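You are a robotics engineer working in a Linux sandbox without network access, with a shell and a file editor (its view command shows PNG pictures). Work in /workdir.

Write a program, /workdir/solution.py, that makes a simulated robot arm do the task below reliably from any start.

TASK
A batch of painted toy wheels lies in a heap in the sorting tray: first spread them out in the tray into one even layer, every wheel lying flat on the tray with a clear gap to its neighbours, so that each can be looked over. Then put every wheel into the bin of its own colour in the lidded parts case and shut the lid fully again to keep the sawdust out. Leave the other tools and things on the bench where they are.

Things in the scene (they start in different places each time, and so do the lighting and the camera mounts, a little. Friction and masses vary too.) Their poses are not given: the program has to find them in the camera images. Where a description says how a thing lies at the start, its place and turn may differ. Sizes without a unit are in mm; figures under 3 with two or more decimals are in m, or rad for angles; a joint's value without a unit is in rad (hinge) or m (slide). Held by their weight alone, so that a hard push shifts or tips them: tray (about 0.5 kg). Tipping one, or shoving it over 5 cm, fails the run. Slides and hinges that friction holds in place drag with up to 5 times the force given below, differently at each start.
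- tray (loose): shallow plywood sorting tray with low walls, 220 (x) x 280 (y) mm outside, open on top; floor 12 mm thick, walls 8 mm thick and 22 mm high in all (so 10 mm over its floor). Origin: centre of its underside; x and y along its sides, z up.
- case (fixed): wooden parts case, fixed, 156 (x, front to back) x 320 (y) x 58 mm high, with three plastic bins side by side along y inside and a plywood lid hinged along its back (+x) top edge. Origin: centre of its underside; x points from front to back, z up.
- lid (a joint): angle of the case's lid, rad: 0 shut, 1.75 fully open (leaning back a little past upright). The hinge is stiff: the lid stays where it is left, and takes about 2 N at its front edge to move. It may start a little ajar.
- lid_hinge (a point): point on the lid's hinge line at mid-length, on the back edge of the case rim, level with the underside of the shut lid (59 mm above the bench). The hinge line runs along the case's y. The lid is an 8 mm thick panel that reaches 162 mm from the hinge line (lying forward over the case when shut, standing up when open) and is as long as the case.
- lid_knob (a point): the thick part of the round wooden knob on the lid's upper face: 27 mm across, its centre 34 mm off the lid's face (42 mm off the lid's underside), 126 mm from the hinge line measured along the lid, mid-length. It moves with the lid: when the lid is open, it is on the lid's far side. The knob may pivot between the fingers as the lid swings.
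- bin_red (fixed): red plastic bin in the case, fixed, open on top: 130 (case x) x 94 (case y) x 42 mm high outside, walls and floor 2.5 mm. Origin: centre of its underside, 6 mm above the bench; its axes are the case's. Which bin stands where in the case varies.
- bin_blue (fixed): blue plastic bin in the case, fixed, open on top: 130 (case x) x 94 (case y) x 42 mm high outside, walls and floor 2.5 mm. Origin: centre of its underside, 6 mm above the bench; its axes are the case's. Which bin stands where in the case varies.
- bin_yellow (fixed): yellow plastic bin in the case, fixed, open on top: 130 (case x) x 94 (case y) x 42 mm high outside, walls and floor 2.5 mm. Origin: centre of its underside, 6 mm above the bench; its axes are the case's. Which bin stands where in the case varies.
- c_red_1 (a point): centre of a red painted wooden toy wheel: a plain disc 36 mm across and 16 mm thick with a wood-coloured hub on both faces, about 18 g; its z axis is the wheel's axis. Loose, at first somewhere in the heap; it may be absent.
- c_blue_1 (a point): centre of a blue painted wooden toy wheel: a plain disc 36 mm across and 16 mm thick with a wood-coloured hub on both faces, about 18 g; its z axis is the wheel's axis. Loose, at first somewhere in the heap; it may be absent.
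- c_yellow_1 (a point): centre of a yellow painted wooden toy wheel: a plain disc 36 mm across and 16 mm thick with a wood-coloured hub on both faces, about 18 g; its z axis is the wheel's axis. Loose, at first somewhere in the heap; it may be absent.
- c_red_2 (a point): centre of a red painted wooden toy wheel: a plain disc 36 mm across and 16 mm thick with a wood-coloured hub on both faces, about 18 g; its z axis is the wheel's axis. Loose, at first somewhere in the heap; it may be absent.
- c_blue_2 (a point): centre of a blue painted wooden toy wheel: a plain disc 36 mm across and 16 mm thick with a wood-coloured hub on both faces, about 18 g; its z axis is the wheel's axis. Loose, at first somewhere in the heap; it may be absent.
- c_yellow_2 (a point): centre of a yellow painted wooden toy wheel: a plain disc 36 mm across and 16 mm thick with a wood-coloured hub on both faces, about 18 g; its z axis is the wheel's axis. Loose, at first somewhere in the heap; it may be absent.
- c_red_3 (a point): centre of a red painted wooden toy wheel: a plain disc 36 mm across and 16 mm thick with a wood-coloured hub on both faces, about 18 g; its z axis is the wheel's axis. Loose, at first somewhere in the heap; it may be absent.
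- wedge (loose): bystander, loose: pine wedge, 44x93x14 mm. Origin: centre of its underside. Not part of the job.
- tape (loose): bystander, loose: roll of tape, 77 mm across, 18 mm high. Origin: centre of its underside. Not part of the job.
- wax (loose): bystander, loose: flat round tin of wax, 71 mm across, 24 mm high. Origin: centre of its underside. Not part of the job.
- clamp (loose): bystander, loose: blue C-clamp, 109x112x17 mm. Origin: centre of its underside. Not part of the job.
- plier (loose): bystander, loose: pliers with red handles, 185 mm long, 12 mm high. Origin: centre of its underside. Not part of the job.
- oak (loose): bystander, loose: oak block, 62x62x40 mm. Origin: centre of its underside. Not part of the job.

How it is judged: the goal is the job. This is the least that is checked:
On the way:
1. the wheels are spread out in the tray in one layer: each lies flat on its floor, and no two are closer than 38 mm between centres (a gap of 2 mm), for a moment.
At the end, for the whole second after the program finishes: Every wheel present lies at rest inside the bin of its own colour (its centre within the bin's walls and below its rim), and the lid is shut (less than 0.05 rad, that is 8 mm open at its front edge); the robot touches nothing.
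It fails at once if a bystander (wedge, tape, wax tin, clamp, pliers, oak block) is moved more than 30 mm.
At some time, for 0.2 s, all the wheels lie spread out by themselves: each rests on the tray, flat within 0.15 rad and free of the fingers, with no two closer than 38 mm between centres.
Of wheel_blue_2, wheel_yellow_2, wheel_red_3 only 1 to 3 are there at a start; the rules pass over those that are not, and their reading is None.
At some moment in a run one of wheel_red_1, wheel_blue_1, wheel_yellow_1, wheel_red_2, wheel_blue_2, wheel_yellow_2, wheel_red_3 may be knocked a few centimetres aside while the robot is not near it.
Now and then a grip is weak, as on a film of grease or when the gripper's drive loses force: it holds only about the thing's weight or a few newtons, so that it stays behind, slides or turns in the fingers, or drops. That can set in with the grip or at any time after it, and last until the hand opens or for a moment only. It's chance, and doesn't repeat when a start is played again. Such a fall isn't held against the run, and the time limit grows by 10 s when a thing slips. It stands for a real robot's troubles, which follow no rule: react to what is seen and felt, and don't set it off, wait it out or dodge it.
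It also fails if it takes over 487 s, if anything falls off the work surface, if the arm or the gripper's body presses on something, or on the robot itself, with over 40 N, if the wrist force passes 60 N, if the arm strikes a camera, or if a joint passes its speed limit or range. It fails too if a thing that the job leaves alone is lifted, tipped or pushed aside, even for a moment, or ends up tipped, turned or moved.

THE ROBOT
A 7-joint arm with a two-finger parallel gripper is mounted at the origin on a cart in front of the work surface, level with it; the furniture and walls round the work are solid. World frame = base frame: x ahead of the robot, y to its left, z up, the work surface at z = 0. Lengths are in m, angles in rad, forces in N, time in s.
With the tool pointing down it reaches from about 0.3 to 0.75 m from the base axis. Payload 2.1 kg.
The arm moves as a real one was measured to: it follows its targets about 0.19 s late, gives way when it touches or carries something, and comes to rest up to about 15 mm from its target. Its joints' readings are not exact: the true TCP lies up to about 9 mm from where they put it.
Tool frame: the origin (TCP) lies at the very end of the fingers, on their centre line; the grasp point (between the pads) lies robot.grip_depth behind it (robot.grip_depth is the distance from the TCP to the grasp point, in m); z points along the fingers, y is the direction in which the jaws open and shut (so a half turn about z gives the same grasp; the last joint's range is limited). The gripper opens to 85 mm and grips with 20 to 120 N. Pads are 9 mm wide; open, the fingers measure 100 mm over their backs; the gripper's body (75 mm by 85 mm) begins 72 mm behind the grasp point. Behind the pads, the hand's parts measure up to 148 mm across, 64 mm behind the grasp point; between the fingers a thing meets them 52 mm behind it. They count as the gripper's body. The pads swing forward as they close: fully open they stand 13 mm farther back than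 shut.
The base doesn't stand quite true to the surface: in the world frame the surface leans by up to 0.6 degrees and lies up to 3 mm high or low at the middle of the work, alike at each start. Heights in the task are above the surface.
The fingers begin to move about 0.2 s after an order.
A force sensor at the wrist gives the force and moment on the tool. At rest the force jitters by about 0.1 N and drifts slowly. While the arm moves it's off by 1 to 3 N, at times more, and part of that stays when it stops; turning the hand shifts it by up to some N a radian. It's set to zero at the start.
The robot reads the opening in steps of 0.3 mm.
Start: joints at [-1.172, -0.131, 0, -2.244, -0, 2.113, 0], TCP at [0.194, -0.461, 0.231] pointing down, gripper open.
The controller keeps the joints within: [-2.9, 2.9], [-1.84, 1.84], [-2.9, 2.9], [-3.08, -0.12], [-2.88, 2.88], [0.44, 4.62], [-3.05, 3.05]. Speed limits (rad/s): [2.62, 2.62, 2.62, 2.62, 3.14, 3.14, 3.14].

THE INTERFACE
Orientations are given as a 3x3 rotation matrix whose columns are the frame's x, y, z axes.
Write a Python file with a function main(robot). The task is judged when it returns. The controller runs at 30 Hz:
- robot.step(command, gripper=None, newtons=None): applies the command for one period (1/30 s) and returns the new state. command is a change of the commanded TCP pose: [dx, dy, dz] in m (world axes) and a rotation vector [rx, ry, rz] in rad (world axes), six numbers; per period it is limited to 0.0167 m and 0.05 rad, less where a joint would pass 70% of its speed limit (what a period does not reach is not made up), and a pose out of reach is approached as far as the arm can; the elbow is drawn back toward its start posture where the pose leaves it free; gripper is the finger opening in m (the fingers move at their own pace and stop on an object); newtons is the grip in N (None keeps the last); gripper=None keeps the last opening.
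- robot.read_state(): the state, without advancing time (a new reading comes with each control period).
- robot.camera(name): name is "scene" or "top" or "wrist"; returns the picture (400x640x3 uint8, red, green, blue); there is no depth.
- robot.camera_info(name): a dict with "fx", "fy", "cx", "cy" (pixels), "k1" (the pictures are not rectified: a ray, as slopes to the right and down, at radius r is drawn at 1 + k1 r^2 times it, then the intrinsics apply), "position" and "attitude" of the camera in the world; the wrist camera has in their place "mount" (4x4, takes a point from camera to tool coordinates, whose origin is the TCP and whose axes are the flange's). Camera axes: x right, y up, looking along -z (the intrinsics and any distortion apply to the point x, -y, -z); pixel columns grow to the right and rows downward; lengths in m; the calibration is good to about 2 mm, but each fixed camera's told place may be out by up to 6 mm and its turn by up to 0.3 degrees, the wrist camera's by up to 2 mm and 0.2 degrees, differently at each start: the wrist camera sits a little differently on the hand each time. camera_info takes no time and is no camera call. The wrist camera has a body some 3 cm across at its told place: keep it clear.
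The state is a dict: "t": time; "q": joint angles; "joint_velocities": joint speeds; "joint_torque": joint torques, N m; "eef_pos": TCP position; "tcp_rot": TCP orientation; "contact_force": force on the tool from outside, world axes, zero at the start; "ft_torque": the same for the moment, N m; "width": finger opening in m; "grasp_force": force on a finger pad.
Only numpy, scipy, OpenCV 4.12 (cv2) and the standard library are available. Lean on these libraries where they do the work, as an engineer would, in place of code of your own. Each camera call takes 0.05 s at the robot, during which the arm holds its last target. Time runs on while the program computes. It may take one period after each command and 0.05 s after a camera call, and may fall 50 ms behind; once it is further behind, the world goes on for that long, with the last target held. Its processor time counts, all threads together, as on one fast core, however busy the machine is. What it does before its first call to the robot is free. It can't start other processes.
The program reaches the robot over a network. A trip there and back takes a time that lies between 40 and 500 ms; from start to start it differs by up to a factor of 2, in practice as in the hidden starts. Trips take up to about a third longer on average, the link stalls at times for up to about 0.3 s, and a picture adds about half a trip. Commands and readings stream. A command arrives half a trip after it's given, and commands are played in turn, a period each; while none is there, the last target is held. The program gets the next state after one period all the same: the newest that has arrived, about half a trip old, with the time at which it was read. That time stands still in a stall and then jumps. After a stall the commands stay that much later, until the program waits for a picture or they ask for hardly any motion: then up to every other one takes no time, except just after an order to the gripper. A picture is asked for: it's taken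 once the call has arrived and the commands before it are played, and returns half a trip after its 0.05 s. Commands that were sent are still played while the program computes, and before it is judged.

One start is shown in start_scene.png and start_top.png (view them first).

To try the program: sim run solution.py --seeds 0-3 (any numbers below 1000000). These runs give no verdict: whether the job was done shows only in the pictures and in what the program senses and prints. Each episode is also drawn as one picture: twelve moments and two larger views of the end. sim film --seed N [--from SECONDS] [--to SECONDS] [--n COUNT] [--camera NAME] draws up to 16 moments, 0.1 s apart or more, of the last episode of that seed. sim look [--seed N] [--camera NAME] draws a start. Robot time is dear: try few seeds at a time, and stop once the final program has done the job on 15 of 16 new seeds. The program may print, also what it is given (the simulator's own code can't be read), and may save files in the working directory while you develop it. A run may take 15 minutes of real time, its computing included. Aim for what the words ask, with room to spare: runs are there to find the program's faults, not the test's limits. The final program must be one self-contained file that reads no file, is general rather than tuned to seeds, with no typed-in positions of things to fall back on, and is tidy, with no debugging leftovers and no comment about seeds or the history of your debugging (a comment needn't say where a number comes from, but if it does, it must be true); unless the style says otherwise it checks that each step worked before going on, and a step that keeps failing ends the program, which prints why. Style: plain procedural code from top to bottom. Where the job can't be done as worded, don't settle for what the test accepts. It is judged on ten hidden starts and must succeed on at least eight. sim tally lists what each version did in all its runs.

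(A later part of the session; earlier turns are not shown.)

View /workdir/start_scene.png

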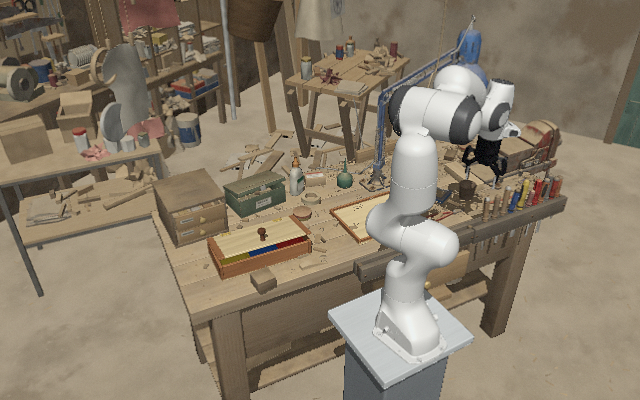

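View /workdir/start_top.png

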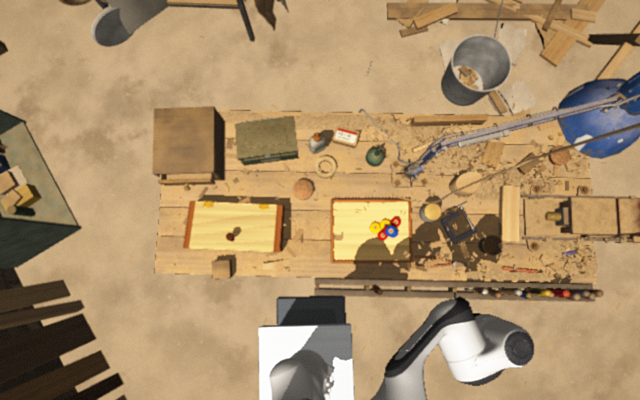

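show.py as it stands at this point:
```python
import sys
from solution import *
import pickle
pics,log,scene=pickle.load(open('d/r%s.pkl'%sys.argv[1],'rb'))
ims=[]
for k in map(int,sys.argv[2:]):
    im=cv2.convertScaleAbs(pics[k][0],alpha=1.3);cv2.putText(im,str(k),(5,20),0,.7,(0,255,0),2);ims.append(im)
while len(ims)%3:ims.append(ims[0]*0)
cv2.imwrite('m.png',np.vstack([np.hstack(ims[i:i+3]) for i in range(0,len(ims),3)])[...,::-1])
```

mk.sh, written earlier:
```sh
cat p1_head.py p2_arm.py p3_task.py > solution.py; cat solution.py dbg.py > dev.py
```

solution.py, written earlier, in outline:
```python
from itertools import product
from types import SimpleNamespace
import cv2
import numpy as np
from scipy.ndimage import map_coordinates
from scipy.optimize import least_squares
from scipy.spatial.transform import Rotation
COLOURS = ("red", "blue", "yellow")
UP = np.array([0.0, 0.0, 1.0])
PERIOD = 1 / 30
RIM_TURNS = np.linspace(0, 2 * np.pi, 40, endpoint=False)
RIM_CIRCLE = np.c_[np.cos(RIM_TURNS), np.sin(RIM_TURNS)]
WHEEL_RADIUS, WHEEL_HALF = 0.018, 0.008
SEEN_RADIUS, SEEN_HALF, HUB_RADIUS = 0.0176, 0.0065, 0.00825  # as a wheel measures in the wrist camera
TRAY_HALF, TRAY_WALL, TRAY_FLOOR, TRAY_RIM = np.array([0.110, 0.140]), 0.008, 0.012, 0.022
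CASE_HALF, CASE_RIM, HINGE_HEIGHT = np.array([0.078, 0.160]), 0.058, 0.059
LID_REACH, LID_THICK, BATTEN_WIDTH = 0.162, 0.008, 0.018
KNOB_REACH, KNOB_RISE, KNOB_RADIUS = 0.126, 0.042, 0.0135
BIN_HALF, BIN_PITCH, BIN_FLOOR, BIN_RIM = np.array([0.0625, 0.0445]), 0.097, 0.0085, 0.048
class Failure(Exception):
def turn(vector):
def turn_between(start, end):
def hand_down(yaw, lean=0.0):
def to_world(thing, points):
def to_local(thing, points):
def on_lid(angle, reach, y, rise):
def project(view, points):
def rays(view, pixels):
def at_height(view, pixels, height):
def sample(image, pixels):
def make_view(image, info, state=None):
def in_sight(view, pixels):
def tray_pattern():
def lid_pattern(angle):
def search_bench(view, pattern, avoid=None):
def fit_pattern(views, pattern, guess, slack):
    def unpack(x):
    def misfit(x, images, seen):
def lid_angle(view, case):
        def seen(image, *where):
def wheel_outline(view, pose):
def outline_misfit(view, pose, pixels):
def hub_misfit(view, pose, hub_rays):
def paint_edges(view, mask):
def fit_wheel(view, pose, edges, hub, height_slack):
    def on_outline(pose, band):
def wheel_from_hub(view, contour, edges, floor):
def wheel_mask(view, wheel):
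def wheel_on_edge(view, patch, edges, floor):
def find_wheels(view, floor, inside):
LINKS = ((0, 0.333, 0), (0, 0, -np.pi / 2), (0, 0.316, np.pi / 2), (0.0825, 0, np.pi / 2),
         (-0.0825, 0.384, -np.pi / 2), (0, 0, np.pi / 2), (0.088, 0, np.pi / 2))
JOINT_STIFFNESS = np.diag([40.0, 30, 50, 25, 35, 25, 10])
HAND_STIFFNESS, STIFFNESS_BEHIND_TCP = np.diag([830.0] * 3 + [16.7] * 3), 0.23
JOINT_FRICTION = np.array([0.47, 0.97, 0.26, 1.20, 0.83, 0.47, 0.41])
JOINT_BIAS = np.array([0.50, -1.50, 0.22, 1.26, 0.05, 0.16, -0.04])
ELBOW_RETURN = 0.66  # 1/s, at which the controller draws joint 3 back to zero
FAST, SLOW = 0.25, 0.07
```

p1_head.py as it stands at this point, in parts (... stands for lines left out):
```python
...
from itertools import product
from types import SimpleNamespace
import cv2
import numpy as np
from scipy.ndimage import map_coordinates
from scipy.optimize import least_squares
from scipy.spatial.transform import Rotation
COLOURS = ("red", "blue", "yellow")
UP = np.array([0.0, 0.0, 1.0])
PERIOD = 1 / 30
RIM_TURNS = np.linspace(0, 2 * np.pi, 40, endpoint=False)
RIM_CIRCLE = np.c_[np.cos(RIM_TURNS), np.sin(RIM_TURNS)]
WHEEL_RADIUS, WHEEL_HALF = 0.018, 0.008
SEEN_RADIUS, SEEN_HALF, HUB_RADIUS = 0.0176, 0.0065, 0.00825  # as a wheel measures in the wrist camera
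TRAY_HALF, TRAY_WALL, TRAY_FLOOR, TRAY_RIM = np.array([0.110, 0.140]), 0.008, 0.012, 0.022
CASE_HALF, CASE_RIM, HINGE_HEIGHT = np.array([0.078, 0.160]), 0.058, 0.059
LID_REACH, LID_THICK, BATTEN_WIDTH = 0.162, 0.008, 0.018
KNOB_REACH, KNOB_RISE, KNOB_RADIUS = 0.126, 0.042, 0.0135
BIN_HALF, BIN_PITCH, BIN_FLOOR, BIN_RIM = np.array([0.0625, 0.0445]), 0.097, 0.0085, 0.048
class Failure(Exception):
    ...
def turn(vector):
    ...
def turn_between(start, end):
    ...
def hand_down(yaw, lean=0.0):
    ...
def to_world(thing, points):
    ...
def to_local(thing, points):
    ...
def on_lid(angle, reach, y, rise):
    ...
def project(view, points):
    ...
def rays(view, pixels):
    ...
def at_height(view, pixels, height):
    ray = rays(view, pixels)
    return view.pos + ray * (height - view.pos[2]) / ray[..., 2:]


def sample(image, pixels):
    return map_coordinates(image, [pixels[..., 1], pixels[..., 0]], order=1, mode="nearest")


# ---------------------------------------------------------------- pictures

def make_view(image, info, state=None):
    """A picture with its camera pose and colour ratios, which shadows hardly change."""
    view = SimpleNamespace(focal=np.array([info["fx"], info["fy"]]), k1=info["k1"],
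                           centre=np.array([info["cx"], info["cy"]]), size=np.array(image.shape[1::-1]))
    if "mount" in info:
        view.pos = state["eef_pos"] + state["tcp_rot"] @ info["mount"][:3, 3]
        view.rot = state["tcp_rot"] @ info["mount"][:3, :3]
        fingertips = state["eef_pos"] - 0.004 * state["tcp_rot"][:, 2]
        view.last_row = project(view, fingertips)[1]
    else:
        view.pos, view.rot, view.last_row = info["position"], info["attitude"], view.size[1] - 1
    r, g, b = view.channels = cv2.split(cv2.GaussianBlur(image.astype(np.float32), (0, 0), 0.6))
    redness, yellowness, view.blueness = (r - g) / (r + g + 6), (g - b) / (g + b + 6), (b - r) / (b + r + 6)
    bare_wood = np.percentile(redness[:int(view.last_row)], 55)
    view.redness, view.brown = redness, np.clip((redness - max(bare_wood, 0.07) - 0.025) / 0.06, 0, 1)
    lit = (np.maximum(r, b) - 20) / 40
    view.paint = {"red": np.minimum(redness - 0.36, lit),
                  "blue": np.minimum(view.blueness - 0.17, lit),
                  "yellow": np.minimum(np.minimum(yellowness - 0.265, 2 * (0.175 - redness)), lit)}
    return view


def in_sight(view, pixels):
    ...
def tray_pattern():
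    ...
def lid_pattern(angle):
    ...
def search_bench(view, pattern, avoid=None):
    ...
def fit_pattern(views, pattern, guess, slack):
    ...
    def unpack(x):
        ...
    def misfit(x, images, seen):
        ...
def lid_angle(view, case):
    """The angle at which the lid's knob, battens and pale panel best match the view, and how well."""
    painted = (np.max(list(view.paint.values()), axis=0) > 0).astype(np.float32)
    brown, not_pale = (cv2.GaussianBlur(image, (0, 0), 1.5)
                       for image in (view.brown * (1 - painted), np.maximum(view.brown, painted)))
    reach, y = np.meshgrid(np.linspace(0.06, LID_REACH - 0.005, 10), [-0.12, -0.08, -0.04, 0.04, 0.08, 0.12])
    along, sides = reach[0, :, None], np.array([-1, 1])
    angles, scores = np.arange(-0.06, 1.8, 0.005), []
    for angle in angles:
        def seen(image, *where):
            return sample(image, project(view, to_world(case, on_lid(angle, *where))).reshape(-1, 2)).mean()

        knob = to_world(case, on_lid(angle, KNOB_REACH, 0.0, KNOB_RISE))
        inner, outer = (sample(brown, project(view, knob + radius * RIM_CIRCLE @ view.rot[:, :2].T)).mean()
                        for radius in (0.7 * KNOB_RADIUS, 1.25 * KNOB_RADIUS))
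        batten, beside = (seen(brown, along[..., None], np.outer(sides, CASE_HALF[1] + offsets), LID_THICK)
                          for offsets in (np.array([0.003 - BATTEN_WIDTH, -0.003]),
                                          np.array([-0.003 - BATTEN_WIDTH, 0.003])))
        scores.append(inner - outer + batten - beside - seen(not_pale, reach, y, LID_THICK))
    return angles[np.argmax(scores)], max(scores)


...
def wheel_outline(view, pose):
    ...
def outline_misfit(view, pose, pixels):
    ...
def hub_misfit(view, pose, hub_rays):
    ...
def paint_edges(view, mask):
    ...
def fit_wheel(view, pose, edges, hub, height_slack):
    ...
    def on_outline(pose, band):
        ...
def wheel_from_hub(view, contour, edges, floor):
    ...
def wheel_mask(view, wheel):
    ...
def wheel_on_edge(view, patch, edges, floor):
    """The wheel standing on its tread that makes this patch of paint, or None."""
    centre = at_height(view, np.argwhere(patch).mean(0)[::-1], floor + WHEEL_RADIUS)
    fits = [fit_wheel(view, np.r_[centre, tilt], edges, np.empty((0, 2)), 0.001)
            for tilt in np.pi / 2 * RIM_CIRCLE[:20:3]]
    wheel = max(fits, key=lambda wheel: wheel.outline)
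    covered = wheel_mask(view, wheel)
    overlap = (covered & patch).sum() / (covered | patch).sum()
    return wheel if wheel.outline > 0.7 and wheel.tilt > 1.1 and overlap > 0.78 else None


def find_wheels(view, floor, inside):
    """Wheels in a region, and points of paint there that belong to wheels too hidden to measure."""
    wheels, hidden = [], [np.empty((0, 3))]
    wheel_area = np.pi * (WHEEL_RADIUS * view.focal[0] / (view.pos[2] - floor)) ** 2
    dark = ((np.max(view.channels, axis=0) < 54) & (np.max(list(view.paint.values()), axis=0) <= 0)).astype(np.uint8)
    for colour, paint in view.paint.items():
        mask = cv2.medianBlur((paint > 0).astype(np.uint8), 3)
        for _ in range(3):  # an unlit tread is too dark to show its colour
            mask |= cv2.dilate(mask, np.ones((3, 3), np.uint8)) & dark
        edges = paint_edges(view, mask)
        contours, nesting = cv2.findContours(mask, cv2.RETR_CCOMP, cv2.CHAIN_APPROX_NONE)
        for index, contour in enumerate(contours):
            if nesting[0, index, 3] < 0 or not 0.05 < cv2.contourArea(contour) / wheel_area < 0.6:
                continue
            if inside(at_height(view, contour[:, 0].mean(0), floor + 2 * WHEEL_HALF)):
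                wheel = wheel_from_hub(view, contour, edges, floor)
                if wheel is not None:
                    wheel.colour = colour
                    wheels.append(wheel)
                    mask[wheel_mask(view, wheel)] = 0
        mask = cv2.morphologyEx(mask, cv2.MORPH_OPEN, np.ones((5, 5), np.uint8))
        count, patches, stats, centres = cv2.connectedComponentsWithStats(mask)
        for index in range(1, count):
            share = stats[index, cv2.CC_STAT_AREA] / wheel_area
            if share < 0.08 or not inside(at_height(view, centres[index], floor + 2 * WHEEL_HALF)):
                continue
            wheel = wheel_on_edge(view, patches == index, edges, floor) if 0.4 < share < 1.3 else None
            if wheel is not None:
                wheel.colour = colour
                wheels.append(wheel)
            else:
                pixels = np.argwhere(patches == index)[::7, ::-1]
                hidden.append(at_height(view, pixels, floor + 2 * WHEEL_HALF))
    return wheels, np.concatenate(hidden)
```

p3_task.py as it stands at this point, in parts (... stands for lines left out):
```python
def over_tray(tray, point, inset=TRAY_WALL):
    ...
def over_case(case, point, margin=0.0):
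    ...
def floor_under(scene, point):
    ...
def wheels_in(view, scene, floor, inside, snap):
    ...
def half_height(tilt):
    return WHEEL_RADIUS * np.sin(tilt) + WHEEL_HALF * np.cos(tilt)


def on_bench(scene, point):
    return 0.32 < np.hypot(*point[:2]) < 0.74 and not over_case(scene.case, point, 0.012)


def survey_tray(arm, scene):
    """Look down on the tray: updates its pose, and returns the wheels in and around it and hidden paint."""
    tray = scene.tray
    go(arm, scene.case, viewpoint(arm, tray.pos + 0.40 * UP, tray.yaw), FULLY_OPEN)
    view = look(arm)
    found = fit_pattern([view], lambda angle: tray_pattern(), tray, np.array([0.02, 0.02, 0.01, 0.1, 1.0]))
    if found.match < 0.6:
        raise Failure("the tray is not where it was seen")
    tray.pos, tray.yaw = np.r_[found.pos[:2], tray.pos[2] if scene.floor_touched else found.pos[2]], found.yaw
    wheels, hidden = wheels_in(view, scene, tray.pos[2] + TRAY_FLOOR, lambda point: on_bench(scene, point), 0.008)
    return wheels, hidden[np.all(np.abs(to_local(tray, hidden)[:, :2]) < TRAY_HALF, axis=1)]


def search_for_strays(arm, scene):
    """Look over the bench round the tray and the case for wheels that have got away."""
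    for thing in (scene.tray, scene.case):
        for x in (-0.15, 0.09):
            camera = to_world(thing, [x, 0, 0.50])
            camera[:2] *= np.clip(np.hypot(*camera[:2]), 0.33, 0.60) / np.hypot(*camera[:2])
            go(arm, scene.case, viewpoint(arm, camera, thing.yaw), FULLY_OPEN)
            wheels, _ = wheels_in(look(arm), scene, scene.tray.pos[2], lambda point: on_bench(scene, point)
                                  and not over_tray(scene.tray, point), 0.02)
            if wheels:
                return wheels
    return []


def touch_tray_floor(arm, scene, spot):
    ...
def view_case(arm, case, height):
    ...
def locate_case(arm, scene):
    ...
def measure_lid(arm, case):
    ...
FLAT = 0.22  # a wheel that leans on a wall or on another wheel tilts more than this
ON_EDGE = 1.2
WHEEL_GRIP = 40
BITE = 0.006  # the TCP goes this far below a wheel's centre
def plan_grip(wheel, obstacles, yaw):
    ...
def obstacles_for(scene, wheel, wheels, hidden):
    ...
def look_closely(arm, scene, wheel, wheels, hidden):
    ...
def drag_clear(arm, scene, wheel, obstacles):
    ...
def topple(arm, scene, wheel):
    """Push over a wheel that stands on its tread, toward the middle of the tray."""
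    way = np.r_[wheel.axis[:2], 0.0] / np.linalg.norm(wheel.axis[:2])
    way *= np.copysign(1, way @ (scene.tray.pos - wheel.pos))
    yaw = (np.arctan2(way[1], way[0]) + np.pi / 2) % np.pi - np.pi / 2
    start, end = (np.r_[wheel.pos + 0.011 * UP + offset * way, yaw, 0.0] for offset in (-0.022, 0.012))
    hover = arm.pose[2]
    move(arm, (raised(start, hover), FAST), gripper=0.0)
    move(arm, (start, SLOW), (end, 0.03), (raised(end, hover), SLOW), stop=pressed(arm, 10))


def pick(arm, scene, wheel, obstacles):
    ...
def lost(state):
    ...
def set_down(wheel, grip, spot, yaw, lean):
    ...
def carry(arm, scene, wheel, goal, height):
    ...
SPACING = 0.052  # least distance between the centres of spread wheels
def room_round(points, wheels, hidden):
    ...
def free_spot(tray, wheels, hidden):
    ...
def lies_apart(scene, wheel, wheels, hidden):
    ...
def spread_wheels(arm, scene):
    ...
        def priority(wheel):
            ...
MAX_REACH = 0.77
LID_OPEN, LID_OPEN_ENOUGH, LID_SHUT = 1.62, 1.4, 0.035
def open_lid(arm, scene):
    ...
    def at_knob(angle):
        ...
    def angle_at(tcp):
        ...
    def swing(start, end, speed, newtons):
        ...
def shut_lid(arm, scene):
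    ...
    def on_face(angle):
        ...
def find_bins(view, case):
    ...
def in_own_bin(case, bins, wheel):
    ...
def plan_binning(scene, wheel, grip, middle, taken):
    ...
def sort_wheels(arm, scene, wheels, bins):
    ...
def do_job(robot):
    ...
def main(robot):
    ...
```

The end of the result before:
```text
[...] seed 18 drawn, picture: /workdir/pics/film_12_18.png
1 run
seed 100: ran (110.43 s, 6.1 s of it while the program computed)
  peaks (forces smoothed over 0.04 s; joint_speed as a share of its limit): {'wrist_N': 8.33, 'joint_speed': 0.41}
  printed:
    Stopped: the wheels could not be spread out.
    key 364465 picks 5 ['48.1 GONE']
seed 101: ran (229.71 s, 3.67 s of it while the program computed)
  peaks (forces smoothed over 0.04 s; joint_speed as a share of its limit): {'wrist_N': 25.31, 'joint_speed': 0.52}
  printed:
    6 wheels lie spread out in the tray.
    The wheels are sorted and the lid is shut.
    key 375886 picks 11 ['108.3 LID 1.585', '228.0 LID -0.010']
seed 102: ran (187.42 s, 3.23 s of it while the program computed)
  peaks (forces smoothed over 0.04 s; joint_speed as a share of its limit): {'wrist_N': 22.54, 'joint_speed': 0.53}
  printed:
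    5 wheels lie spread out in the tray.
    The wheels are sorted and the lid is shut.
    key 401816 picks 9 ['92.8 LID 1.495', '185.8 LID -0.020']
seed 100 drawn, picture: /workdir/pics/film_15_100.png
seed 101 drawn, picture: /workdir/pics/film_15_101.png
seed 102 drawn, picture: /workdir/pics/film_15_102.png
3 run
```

```bash
cd /workdir; grep -v settle d/r364465.txt | cut -c1-110 | sed -n '20,115p'; python3 show.py 364465 8 9 10 11 15 20; grep -E 'TOPPLE|CARRY|PICK' d/r366459.txt | cut -c1-110;  sed -n '/70.3 PICK/,/77.8 PICK/p' d/r366459.txt | cut -c1-110
```

View /workdir/m.png

```text
  20.4     red [525.3 -89.4  38.2] t0.00 r9 o1.00 h0.22 dz0.0
  20.4     yellow [ 540.  -132.3   29.1] t0.00 r0 o0.95 h0.24 dz-3.0
  20.4     hidden 601
  24.2 PICK True yellow [ 540.  -132.3   29.1] t0.00 r0 o0.95 h0.24 dz-3.0 yaw -1.18 room 10.0
  28.6 CARRY True [601.4  -6.5  25.1] lean 0.00
  31.1 pic 6 v0.002 delay 0.34 [ 0.3 -1.4 -2.1 -7.   6.2  2.6] missed [0. 0. 0. 0. 0. 0.]
  31.1   fit [527.6 -90.1   6. ] yaw -0.135 ang 0.000 m 0.90
  31.1     red [524.6 -88.9  29.1] t0.00 r0 o0.80 h0.42 dz7.7
  31.1     yellow [599.6 -10.8  33.6] t0.27 r0 o0.85 h0.19 dz-21.4
  31.1     hidden 195
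  33.6 pic 7 v0.001 delay 0.34 [ 0.8 -0.2  3.4 -0.6 -0.5 -0.8] missed [0. 0. 0. 0. 0. 0.]
  33.6     yellow [599.9  -6.   29.1] t0.00 r0 o1.00 h0.15 dz-1.3
  33.6     hidden 0
  37.3 PICK True yellow [599.9  -6.   29.1] t0.00 r0 o1.00 h0.15 dz-1.3 yaw 0.65 room 10.0
  42.5 CARRY True [ 576.6 -189.7   25.1] lean 0.00
  45.0 pic 8 v0.001 delay 0.34 [-0.3 -0.2 -1.2  2.5  3.4 -1.4] missed [0. 0. 0. 0. 0. 0.]
  45.0   fit [527.6 -90.    6.3] yaw -0.134 ang 0.000 m 0.91
  45.0     red [524.7 -88.7  29.1] t0.00 r0 o0.80 h0.26 dz8.0
  45.0     yellow [ 578.4 -190.5   29.1] t0.00 r0 o1.00 h0.17 dz1.6
  45.0     hidden 196
  48.1 pic 9 v0.001 delay 0.34 [ 0.8  0.2  1.4  4.5 -0.4  1.9] missed [0. 0. 0. 0. 0. 0.]
  48.1     hidden 567
  48.1 GONE
  51.1 pic 10 v0.004 delay 0.34 [-0.3  0.6 -0.2  1.4  3.1 -0.5] missed [0. 0. 0. 0. 0. 0.]
  51.1   fit [527.8 -89.9   6.4] yaw -0.137 ang 0.000 m 0.91
  51.1     yellow [ 578.7 -190.6   29.1] t0.00 r0 o1.00 h0.22 dz1.7
  51.1     hidden 305
  52.6 pic 11 v0.002 delay 0.27 [-0.3  0.5 -0.5  1.9  3.2 -0.3] missed [0. 0. 0. 0. 0. 0.]
  52.6   fit [527.5 -89.9   6.4] yaw -0.135 ang 0.000 m 0.91
  52.6     red [524.9 -88.9  45.1] t0.00 r16 o0.75 h0.29 dz-5.4
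  52.6     yellow [ 578.4 -190.5   29.1] t0.00 r0 o1.00 h0.18 dz0.8
  52.6     hidden 196
  55.0 pic 12 v0.002 delay 0.27 [-0.2  0.5  2.4  4.9 -1.3 -1.4] missed [0. 0. 0. 0. 0. 0.]
  55.0     red [524.7 -84.8  45.1] t0.00 r16 o1.00 h0.16 dz-4.1
  55.0     hidden 406
  58.3 PICK True red [524.7 -84.8  45.1] t0.00 r16 o1.00 h0.16 dz-4.1 yaw 0.09 room 10.0
  62.8 CARRY True [601.3  -7.1  25.1] lean 0.00
  65.2 pic 13 v0.002 delay 0.27 [ 1.1  0.2 -2.5  2.   4.7 -0.6] missed [0. 0. 0. 0. 0. 0.]
  65.2   fit [527.9 -89.    6.2] yaw -0.133 ang 0.000 m 0.91
  65.2     red [601.1  -9.7  29.1] t0.00 r0 o0.65 h0.13 dz-2.8
  65.2     red [ 507.3 -102.1   29.1] t0.00 r0 o1.00 h0.11 dz-7.2
  65.2     yellow [ 578.8 -189.5   29.1] t0.00 r0 o1.00 h0.14 dz0.5
  65.2     yellow [524.9 -68.3  29.1] t0.00 r0 o1.00 h0.08 dz-9.6
  65.2     hidden 69
  68.3 pic 14 v0.005 delay 0.27 [ 1.4  0.2  1.7  0.3 -1.6 -3. ] missed [0. 0. 0. 0. 0. 0.]
  68.3     yellow [525.7 -64.3  29.1] t0.00 r0 o0.90 h0.21 dz-3.5
  68.3     hidden 74
  71.6 PICK True yellow [525.7 -64.3  29.1] t0.00 r0 o0.90 h0.21 dz-3.5 yaw -1.44 room 10.0
  75.8 CARRY True [478.7  10.4  25.1] lean 0.00
  78.3 pic 15 v0.005 delay 0.27 [-0.8 -0.9 -0.1 -7.   4.8  3.9] missed [0. 0. 0. 0. 0. 0.]
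  78.3   fit [527.8 -90.4   6.7] yaw -0.138 ang 0.000 m 0.91
  78.3     red [601.3 -10.8  29.1] t0.00 r0 o0.60 h0.12 dz-0.1
  78.3     red [ 507.3 -103.4   29.1] t0.00 r0 o1.00 h0.10 dz-3.5
  78.3     yellow [ 578.8 -191.1   29.1] t0.00 r0 o1.00 h0.17 dz2.0
  78.3     yellow [477.2   2.2  29.1] t0.00 r0 o0.95 h0.10 dz-8.7
  78.3     hidden 60
  80.5 pic 16 v0.004 delay 0.27 [ 0.3  1.   1.7  6.1 -1.3 -2.2] missed [0. 0. 0. 0. 0. 0.]
  80.5     red [506.7 -98.8  29.1] t0.00 r0 o0.95 h0.15 dz-4.0
  80.5     blue [547.6 -92.4  29.1] t0.00 r0 o0.75 h0.17 dz-2.9
  80.5     hidden 0
  83.7 PICK True red [506.7 -98.8  29.1] t0.00 r0 o0.95 h0.15 dz-4.0 yaw 0.09 room 10.0
  87.9 CARRY True [ 453.7 -173.1   25.1] lean 0.00
  90.4 pic 17 v0.005 delay 0.27 [-0.1  3.2 -0.2 13.8  0.6 -5.5] missed [0. 0. 0. 0. 0. 0.]
  90.4   fit [528.  -90.2   7. ] yaw -0.136 ang 0.000 m 0.92
  90.4     red [601.6 -10.9  29.1] t0.00 r0 o0.65 h0.13 dz0.4
  90.4     red [ 454.9 -177.3   29.1] t0.00 r0 o1.00 h0.12 dz-5.2
  90.4     yellow [ 578.9 -191.    29.1] t0.00 r0 o1.00 h0.18 dz2.4
  90.4     yellow [477.6   2.4  29.1] t0.00 r0 o1.00 h0.17 dz-9.2
  90.4     hidden 64
  92.0 pic 18 v0.002 delay 0.27 [ 0.1  3.6 -0.4 14.5  0.7 -3.5] missed [0. 0. 0. 0. 0. 0.]
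  92.0   fit [527.8 -90.2   5.9] yaw -0.134 ang 0.000 m 0.91
  92.0     red [601.1 -10.8  29.1] t0.00 r0 o0.60 h0.12 dz-0.8
  92.0     red [ 454.8 -177.1   29.1] t0.00 r0 o1.00 h0.11 dz-5.9
  92.0     yellow [ 578.6 -190.7   29.1] t0.00 r0 o1.00 h0.18 dz1.5
  92.0     yellow [477.3   2.2  29.1] t0.00 r0 o0.95 h0.18 dz-10.9
  92.0     hidden 65
  93.5 pic 19 v0.001 delay 0.27 [-0.1  3.5 -0.3 15.4  0.5 -2.1] missed [0. 0. 0. 0. 0. 0.]
  93.5   fit [527.7 -90.1   6.4] yaw -0.137 ang 0.000 m 0.91
  93.5     red [601.1 -10.8  29.1] t0.00 r0 o0.60 h0.12 dz-1.2
  93.5     red [ 454.9 -177.1   29.1] t0.00 r0 o1.00 h0.14 dz-5.2
  93.5     yellow [ 578.6 -190.7   29.1] t0.00 r0 o1.00 h0.16 dz1.4
  93.5     yellow [477.3   2.3  29.1] t0.00 r0 o0.95 h0.21 dz-11.1
  93.5     hidden 65
  95.0 pic 20 v0.003 delay 0.27 [-0.1  4.1 -0.3 16.1  0.3 -4.1] missed [0. 0. 0. 0. 0. 0.]
  95.0   fit [527.7 -90.1   6.2] yaw -0.137 ang 0.000 m 0.92
  95.0     red [601.1 -10.7  29.1] t0.00 r0 o0.60 h0.13 dz-1.0
  95.0     red [ 454.8 -177.    29.1] t0.00 r0 o1.00 h0.11 dz-5.2
  95.0     yellow [ 578.6 -190.6   29.1] t0.00 r0 o1.00 h0.18 dz2.3
  95.0     yellow [477.2   2.4  29.1] t0.00 r0 o0.95 h0.19 dz-11.8
  95.0     hidden 67
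  96.5 pic 21 v0.001 delay 0.27 [-0.1  4.2 -0.3 16.6  0.2 -3.7] missed [0. 0. 0. 0. 0. 0.]
  96.5   fit [527.8 -90.1   6. ] yaw -0.136 ang 0.000 m 0.92
  96.5     red [601.1 -10.8  29.1] t0.00 r0 o0.60 h0.11 dz-0.9
  96.5     red [ 454.8 -177.    29.1] t0.00 r0 o1.00 h0.12 dz-5.7
  96.5     yellow [ 578.5 -190.7   29.1] t0.00 r0 o1.00 h0.17 dz1.2
  96.5     yellow [477.2   2.4  29.1] t0.00 r0 o0.90 h0.18 dz-11.8
  28.0 PICK True red [ 473.4 -256.8   40.6] t0.00 r16 o0.90 h0.20 dz1.6 yaw 0.00 room 10.0
  36.0 CARRY True [ 396.2 -158.5   32.6] lean -0.72
  45.5 PICK True red [ 481.4 -214.4   24.6] t0.00 r0 o0.90 h0.20 dz0.6 yaw 1.44 room 9.1
  49.8 CARRY True [ 520.1 -152.8   20.6] lean 0.00
  58.2 PICK True red [ 457.6 -242.    24.6] t0.00 r0 o1.00 h0.21 dz0.9 yaw -0.79 room 8.9
  62.4 CARRY True [ 529.  -335.8   20.6] lean 0.00
  70.3 TOPPLE DRAG
  70.3 PICK False red [ 407.6 -157.2   37.2] t1.56 r3 o1.00 h0.33 dz0.0 yaw -0.01 room 10.0
  77.8 TOPPLE DRAG
  77.8 PICK False red [ 426.4 -157.2   36.4] t1.56 r2 o1.00 h0.36 dz0.0 yaw -0.02 room 10.0
 114.3 PICK True red [ 519.4 -153.    24.6] t0.00 r0 o1.00 h0.19 dz1.7 yaw 0.79 room 10.0
 117.4 CARRY False [473.3 260.8  20.7] lean 0.00
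 129.6 PICK True red [502.2  73.   24.7] t0.00 r0 o1.00 h0.25 dz-1.1 yaw 1.57 room 6.0
 136.3 CARRY True [473.3 260.8  20.7] lean 0.00
 144.5 PICK True red [ 457.1 -160.6   24.6] t0.00 r0 o1.00 h0.25 dz0.7 yaw -0.39 room 10.0
 153.4 CARRY True [512.4 262.4  24.2] lean 0.20
 160.3 PICK True blue [ 496.4 -250.6   24.6] t0.00 r0 o1.00 h0.15 dz1.1 yaw 0.04 room 10.0
 170.1 CARRY True [477.2 163.9  20.7] lean 0.00
 176.8 PICK True yellow [ 451.5 -303.1   24.6] t0.00 r0 o1.00 h0.12 dz1.0 yaw 0.04 room 10.0
 185.4 CARRY True [481.1  67.   20.7] lean 0.00
 191.8 PICK True red [ 530.5 -335.8   24.6] t0.00 r0 o1.00 h0.21 dz1.4 yaw -0.65 room 10.0
 201.4 CARRY True [551.  264.   25.9] lean 0.30
  70.3 PICK False red [ 407.6 -157.2   37.2] t1.56 r3 o1.00 h0.33 dz0.0 yaw -0.01 room 10.0
  72.4 pic 12 v0.006 delay 0.29 [-1.2 -0.9  0.  -0.6  4.2  0. ] missed [0. 0. 0. 0. 0. 0.]
  72.4   fit [ 462.8 -248.2    5.1] yaw 0.048 ang 0.000 m 0.97
  72.4     red [ 530.5 -339.8   24.6] t0.00 r0 o1.00 h0.14 dz3.5
  72.4     red [ 517.7 -155.5   24.6] t0.00 r0 o1.00 h0.12 dz1.7
  72.4     red [ 424.3 -161.4   36.2] t1.28 r0 o0.75 h0.00 dz-1.2
  72.4     blue [ 495.4 -253.2   24.6] t0.00 r0 o1.00 h0.10 dz6.1
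  72.4     yellow [ 451.7 -305.6   24.6] t0.00 r0 o1.00 h0.09 dz4.7
  72.4     hidden 114
  74.7 pic 13 v0.001 delay 0.29 [ 0.5 -0.7  0.6  0.6  0.8 -1.4] missed [0. 0. 0. 0. 0. 0.]
  74.7     red [ 426.4 -157.2   36.4] t1.56 r2 o1.00 h0.36 dz0.0
  74.7     hidden 0
  77.8 TOPPLE DRAG
  77.8 PICK False red [ 426.4 -157.2   36.4] t1.56 r2 o1.00 h0.36 dz0.0 yaw -0.02 room 10.0
```

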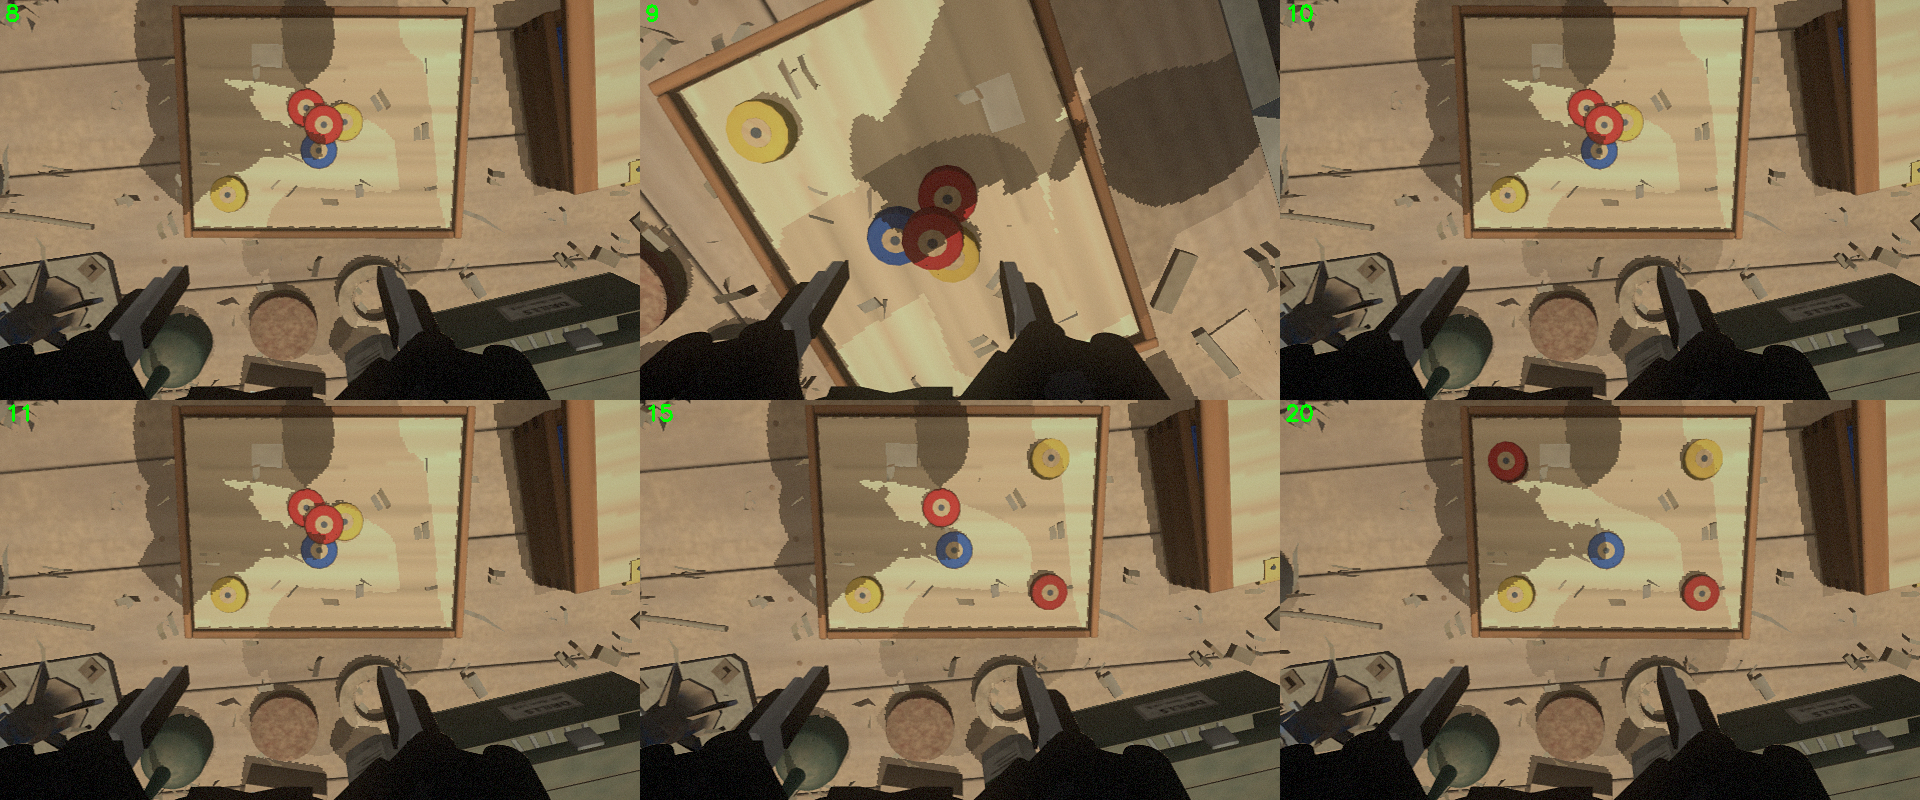

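```bash
cd /workdir; cat > t12.py <<'E'
from solution import *
import pickle,sys
pics,log,scene=pickle.load(open('d/r364465.pkl','rb'));o=[];o2=[]
for k,c,u,v in ((20,'blue',326,150),(9,'red',293,235),(10,'red',323,124),(20,'red',421,193),(20,'yellow',424,58)):
    V=make_view(*pics[k]);r=32;crop=lambda a:cv2.resize(a[v-r:v+r,u-r:u+r],None,fx=6,fy=6,interpolation=cv2.INTER_NEAREST)
    o.append(crop(cv2.convertScaleAbs(pics[k][0],alpha=1.3)));p=V.paint[c];o2.append(crop(np.dstack([(p>0)*255,np.clip(128+p*500,0,255),np.clip(128+p*500,0,255)]).astype(np.uint8)))
    print(c,pics[k][0][v,u-14:u+16:4].tolist())
cv2.imwrite('m.png',np.vstack([np.hstack(o),np.hstack(o2)])[...,::-1])
for key in ('364465','397737','381562','392833','384499','366459','375886','401816','378805'):
    pics=pickle.load(open('d/r%s.pkl'%key,'rb'))[0];print(key,[np.median(pics[k][0][375:395,20:100].reshape(-1,3),0).tolist() for k in (0,2,5,8)],np.median(pics[0][0][375:395,400:500].reshape(-1,3),0))
E
python3 t12.py
```

View /workdir/m.png

```text
blue [[41, 50, 65], [51, 55, 67], [98, 80, 58], [58, 53, 46], [89, 85, 74], [146, 126, 90], [57, 76, 110], [58, 75, 110]]
red [[64, 33, 27], [71, 54, 37], [75, 62, 41], [74, 60, 43], [72, 59, 43], [71, 56, 38], [71, 59, 39], [63, 28, 22]]
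red [[142, 52, 43], [139, 46, 35], [148, 133, 94], [90, 87, 76], [78, 78, 72], [147, 122, 86], [143, 90, 64], [147, 57, 47]]
red [[125, 50, 37], [126, 51, 39], [129, 106, 76], [78, 75, 65], [69, 67, 59], [136, 112, 80], [123, 45, 36], [123, 50, 39]]
yellow [[135, 110, 49], [136, 109, 50], [130, 106, 74], [64, 62, 56], [61, 58, 54], [126, 105, 74], [145, 125, 56], [146, 128, 59]]
364465 [[4.0, 4.0, 4.0], [6.0, 5.0, 4.0], [7.0, 6.0, 5.0], [5.0, 5.0, 5.0]] [7. 6. 5.]
397737 [[4.0, 4.0, 4.0], [4.0, 4.0, 5.0], [5.0, 5.0, 5.0], [4.0, 4.0, 5.0]] [7. 6. 6.]
381562 [[4.0, 4.0, 4.0], [3.0, 3.0, 3.0], [3.0, 3.0, 4.0], [4.0, 3.0, 4.0]] [5. 5. 6.]
392833 [[4.5, 5.0, 5.0], [4.0, 4.0, 5.0], [5.0, 5.0, 6.0], [5.0, 5.0, 5.0]] [6. 6. 7.]
384499 [[5.0, 5.0, 5.0], [4.0, 5.0, 5.0], [4.0, 5.0, 5.0], [5.0, 6.0, 6.0]] [5. 5. 5.]
366459 [[6.0, 6.0, 7.0], [4.0, 4.0, 4.5], [8.0, 8.0, 9.0], [7.0, 7.0, 8.0]] [5. 5. 5.]
375886 [[5.0, 4.0, 6.0], [4.0, 4.0, 5.0], [5.0, 6.0, 6.0], [4.0, 4.0, 5.0]] [5. 5. 6.]
401816 [[5.0, 5.0, 6.0], [6.0, 5.0, 6.0], [6.0, 6.0, 6.0], [6.0, 6.0, 6.0]] [8. 8. 8.]
378805 [[5.0, 5.0, 6.0], [6.0, 6.0, 6.0], [3.0, 4.0, 4.0], [5.0, 5.0, 6.0]] [6. 6. 6.]
```

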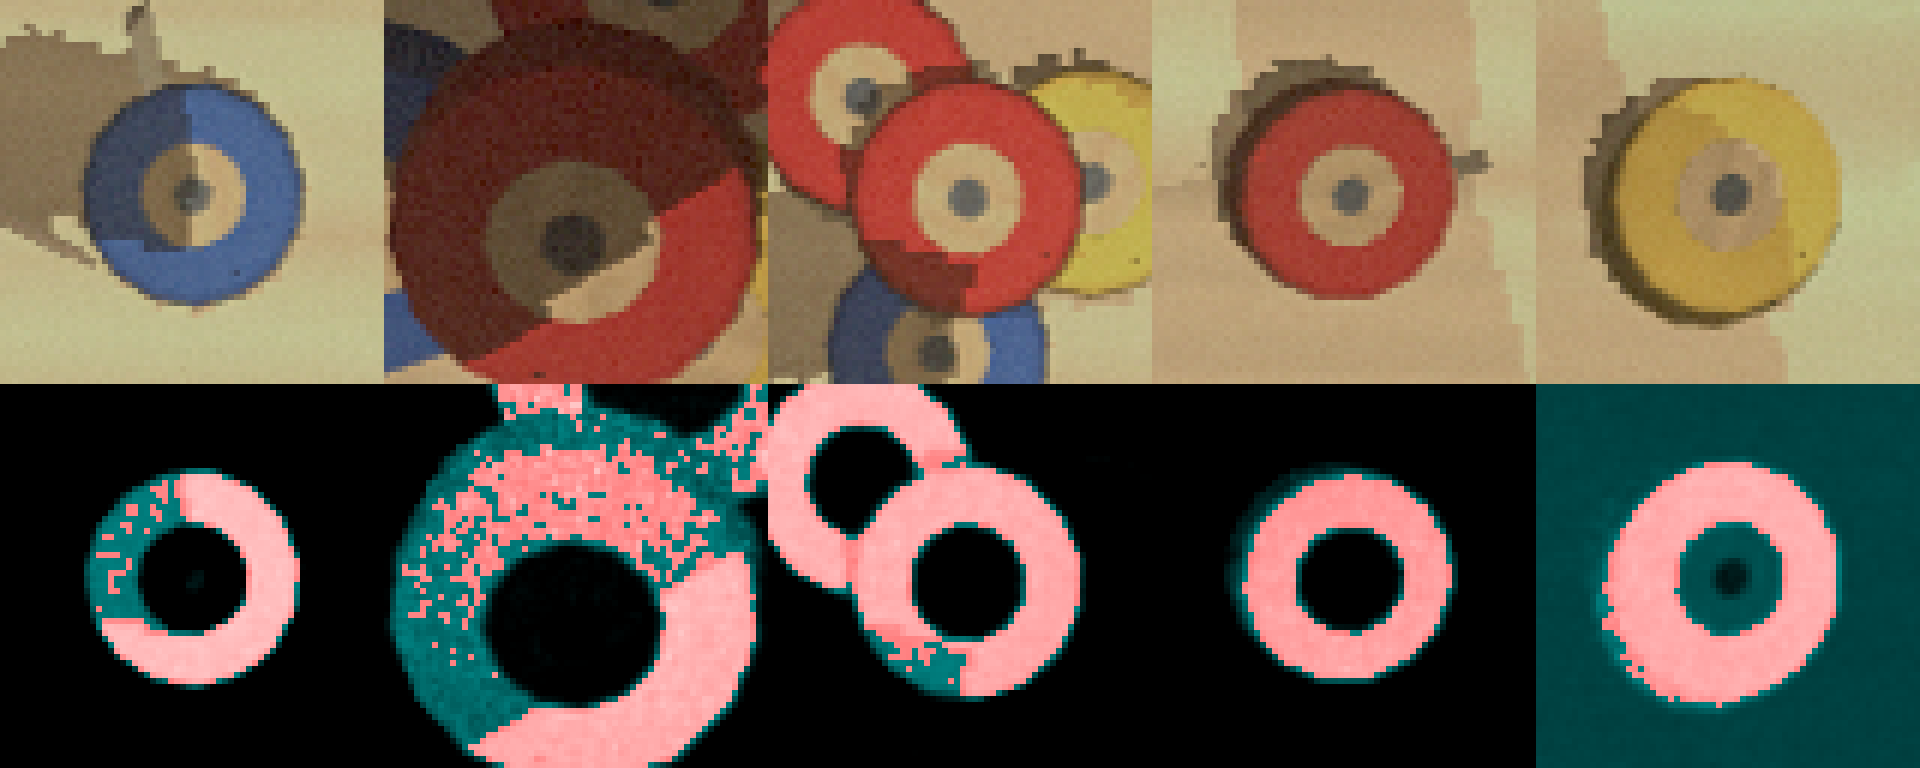

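```bash
cd /workdir; python3 - <<'E'
s=open('p1_head.py').read()
a=s.index("    lit = (np.maximum");b=s.index("    return view\n",a)
s=s[:a]+'''    lit = (np.maximum(r, b) - 22) / 100
    grey_fingers = 0.12 * (np.arange(len(r)) > view.last_row)[:, None]
    view.paint = {"red": np.minimum((r - 2 * g + b) / (r + g + b + 9) - 0.115, lit),
                  "blue": np.minimum(0.6 * (view.blueness - 0.02 - grey_fingers), lit),
                  "yellow": np.minimum(np.minimum(1.4 * (yellowness - 0.26), 3 * (0.18 - redness)), lit)}
'''+s[b:]
s=s.replace("def make_view","VIVID = 0.05  # paint scores over 0 even in shadow and sheen, and most of a wheel scores over this\n\n\ndef make_view")
s=s.replace("painted = (np.max(list(view.paint.values()), axis=0) > 0)","painted = (np.max(list(view.paint.values()), axis=0) > VIVID)")
s=s.replace("""                if wheel is not None:
                    wheel.colour = colour
                    wheels.append(wheel)
                    mask[""","""                if wheel is not None and np.percentile(paint[wheel_mask(view, wheel)], 80) > VIVID:
                    wheel.colour = colour
                    wheels.append(wheel)
                    mask[""")
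s=s.replace("""                continue
            wheel = wheel_on_edge(view, patches == index, edges, floor)""","""                continue
            patch = patches == index
            if np.percentile(paint[patch], 80) < VIVID:
                continue
            wheel = wheel_on_edge(view, patch, edges, floor)""").replace("np.argwhere(patches == index)","np.argwhere(patch)")
open('p1_head.py','w').write(s)

s=open('p3_task.py').read()
s=s.replace("""    start, end = (np.r_[wheel.pos + 0.011 * UP + offset * way, yaw, 0.0] for offset in (-0.022, 0.012))
""","""    start, end = (np.r_[wheel.pos + ahead * way + rise * UP, yaw, 0.0]  # rising, as the face does when it tips
                  for ahead, rise in ((-0.022, 0.003), (0.012, 0.021)))
""")
s=s.replace('''def survey_tray(arm, scene):
    """Look down on the tray: updates its pose, and returns the wheels in and around it and hidden paint."""
    tray = scene.tray
    go(arm, scene.case, viewpoint(arm, tray.pos + 0.40 * UP, tray.yaw), FULLY_OPEN)
    view = look(arm)
''','''def view_tray(arm, scene, shift):
    """Look down on the tray: updates its pose, and returns the wheels in and around it and hidden paint."""
    tray = scene.tray
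    pose = viewpoint(arm, to_world(tray, [0, 0, 0.40]), tray.yaw)
    go(arm, scene.case, pose + np.r_[turn(tray.yaw * UP) @ [0, shift, 0], 0, 0], FULLY_OPEN)
    view = look(arm)
''').replace('''def search_for_strays''','''def survey_tray(arm, scene):
    """View the tray; from other places too if some paint shows that no measured wheel accounts for."""
    for shift in (0.0, -0.06, 0.06):
        wheels, hidden = view_tray(arm, scene, shift)
        if all(room_round(point[None], wheels, hidden[:0])[0] < 0.06 for point in hidden):
            break
    return wheels, hidden


def search_for_strays''')
s=s.replace('''    """View the tray; from other places too if some paint shows that no measured wheel accounts for."""
    for shift in (0.0, -0.06, 0.06):
        wheels, hidden = view_tray(arm, scene, shift)
        if all(room_round(point[None], wheels, hidden[:0])[0] < 0.06 for point in hidden):
            break
''','''    """View the tray; from the sides too if there is paint that no measured wheel is near enough to hide."""
    for shift in (0.0, -0.07, 0.07):
        wheels, hidden = view_tray(arm, scene, shift)
        if not len(hidden) or room_round(hidden, wheels, hidden[:0]).min() < SPACING - WHEEL_RADIUS:
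            break
''')
open('p3_task.py','w').write(s)
E
sh mk.sh; cat > reg.py <<'E'
from solution import *
import pickle,sys,glob,os
np.set_printoptions(precision=1,suppress=True,linewidth=200)
for key in sys.argv[1:]:
    pics,log,scene=pickle.load(open('d/r%s.pkl'%key,'rb'));z=scene.tray.pos[2]+.012;out=[];T=[];H=[];D=[]
    for k,p in enumerate(pics):
        v=make_view(*p)
        if not over_tray(scene.tray,p[2]['eef_pos']) or k==1:continue
        ws,h=find_wheels(v,z,lambda p:over_tray(scene.tray,p,0))
        out.append('%d%s:%d/%d'%(k,'F' if v.pos[2]>.35 else 'c',len(ws),len(h)));T+=[w.tilt for w in ws];H+=[w.hub_error for w in ws];D+=[((w.pos[2]-z)*1000)%16-8 for w in ws]
    print(key,' '.join(out),'\n     tilt',np.sort(T)[-3:]*100,'hub',np.sort(H)[-3:]*100,'dz',np.percentile(D,[0,10,50,90,100]))
E
python3 reg.py 364465 397737 381562 392833 384499 366459 375886 401816 378805
```

```text
364465 0F:2/242 4F:2/233 5c:2/649 6F:2/233 7c:2/698 8F:2/234 9c:2/564 10F:2/236 11F:2/234 12c:1/734 13F:5/0 14c:3/248 15F:5/0 16c:3/0 17F:5/0 18F:5/0 19F:5/0 20F:5/0 21F:5/0 22F:5/0 23F:5/0 24F:5/0 25F:5/0 26F:5/0 27F:5/0 28F:5/0 29F:5/0 
     tilt [28.6 28.6 28.7] hub [24.2 25.5 34. ] dz [-8.  -4.7 -0.5  5.2  7.7]
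397737 0F:2/234 4F:2/234 5c:2/502 6F:3/238 7c:3/515 8F:6/0 9c:6/0 10F:6/0 11c:6/0 12F:6/0 13c:4/212 14F:6/0 18c:3/746 19c:3/228 20c:4/0 21c:2/141 22c:2/0 23c:1/0 25F:0/0 
     tilt [4.1 4.7 6.2] hub [24.4 25.2 25.6] dz [-5.8 -4.2 -2.   2.9  5.6]
381562 0F:3/252 4F:3/249 5c:3/544 6F:4/238 7c:4/541 8F:7/0 9c:6/227 10F:7/0 11c:5/397 12F:7/0 13c:5/395 14F:7/0 15c:4/237 16F:7/0 
     tilt [14.3 16.1 17.3] hub [23.3 27.  27.3] dz [-5.8 -2.2  0.2  2.   3. ]
392833 0F:3/272 4F:3/272 5c:3/515 6F:4/254 7c:4/542 8F:7/0 9c:5/403 10F:7/0 11c:5/335 12F:7/0 13c:6/83 14F:7/0 15c:6/56 16F:7/0 17c:4/531 18F:7/0 22c:3/726 23c:3/326 24c:4/160 25c:3/226 26c:2/170 27c:2/0 28c:1/0 30F:0/0 31F:0/0 
     tilt [5.  7.8 8.2] hub [26.9 26.9 27.8] dz [-5.7 -0.6  1.4  4.7  6.5]
384499 0F:3/268 4F:3/262 5c:5/0 6F:6/47 7c:5/80 8F:5/154 9c:4/359 10F:7/0 11c:7/0 12F:7/0 13c:5/248 14F:7/0 15c:6/75 16F:7/0 17c:6/171 18F:7/0 19F:6/12 27c:3/492 29F:6/0 31c:3/348 33F:5/0 34c:4/76 35c:3/277 36c:1/347 37c:2/0 38c:1/0 40F:0/0 41F:0/0 44F:0/0 
     tilt [14.3 15.  15.4] hub [20.8 21.2 26.7] dz [-7.4 -5.3 -2.4  1.4  7.9]
366459 0F:2/251 4F:3/161 5c:3/347 6F:5/0 7c:5/0 8F:5/0 9c:3/593 10F:5/0 11c:3/183 12F:4/116 13c:3/132 14F:5/0 19c:3/316 21F:4/0 23c:2/484 24c:2/231 25c:2/0 26c:1/0 28F:0/0 
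     tilt [151.2 156.5 156.8] hub [21.6 35.  35.9] dz [-5.9 -0.8  2.6  5.9  7.2]
375886 0F:3/267 4F:3/258 5c:3/519 6F:6/0 7c:5/274 8F:6/0 9c:4/250 10F:6/0 11c:6/0 12F:6/0 13c:3/466 14F:6/0 18c:2/470 19c:2/265 20c:1/386 21c:2/274 22c:1/68 23c:1/0 25F:0/0 
     tilt [12.3 12.3 12.8] hub [18.9 20.3 25.3] dz [-7.5 -4.6 -2.6  0.4  7.3]
401816 0F:2/257 4F:2/258 5c:2/526 6F:5/0 7c:5/0 8F:5/0 9c:3/253 10F:5/0 11c:4/297 12F:5/0 16c:2/540 17c:3/0 18c:2/0 19c:2/0 20c:1/0 22F:0/0 
     tilt [9.3 9.4 9.6] hub [22.5 22.8 25.4] dz [-6.7 -5.1 -3.9 -2.3  6.7]
378805 0F:2/267 4F:2/260 5c:2/478 6F:3/249 7c:3/544 8F:6/0 9c:6/0 10F:6/0 11c:5/279 12F:6/0 13c:4/163 14F:6/0 18c:1/501 19c:2/701 20c:3/0 21c:2/0 22c:2/0 23c:1/0 25F:0/0 26F:0/0 
     tilt [7.  7.5 8.1] hub [24.6 40.1 44.7] dz [-7.6 -1.8  1.9  4.5  7.8]
```

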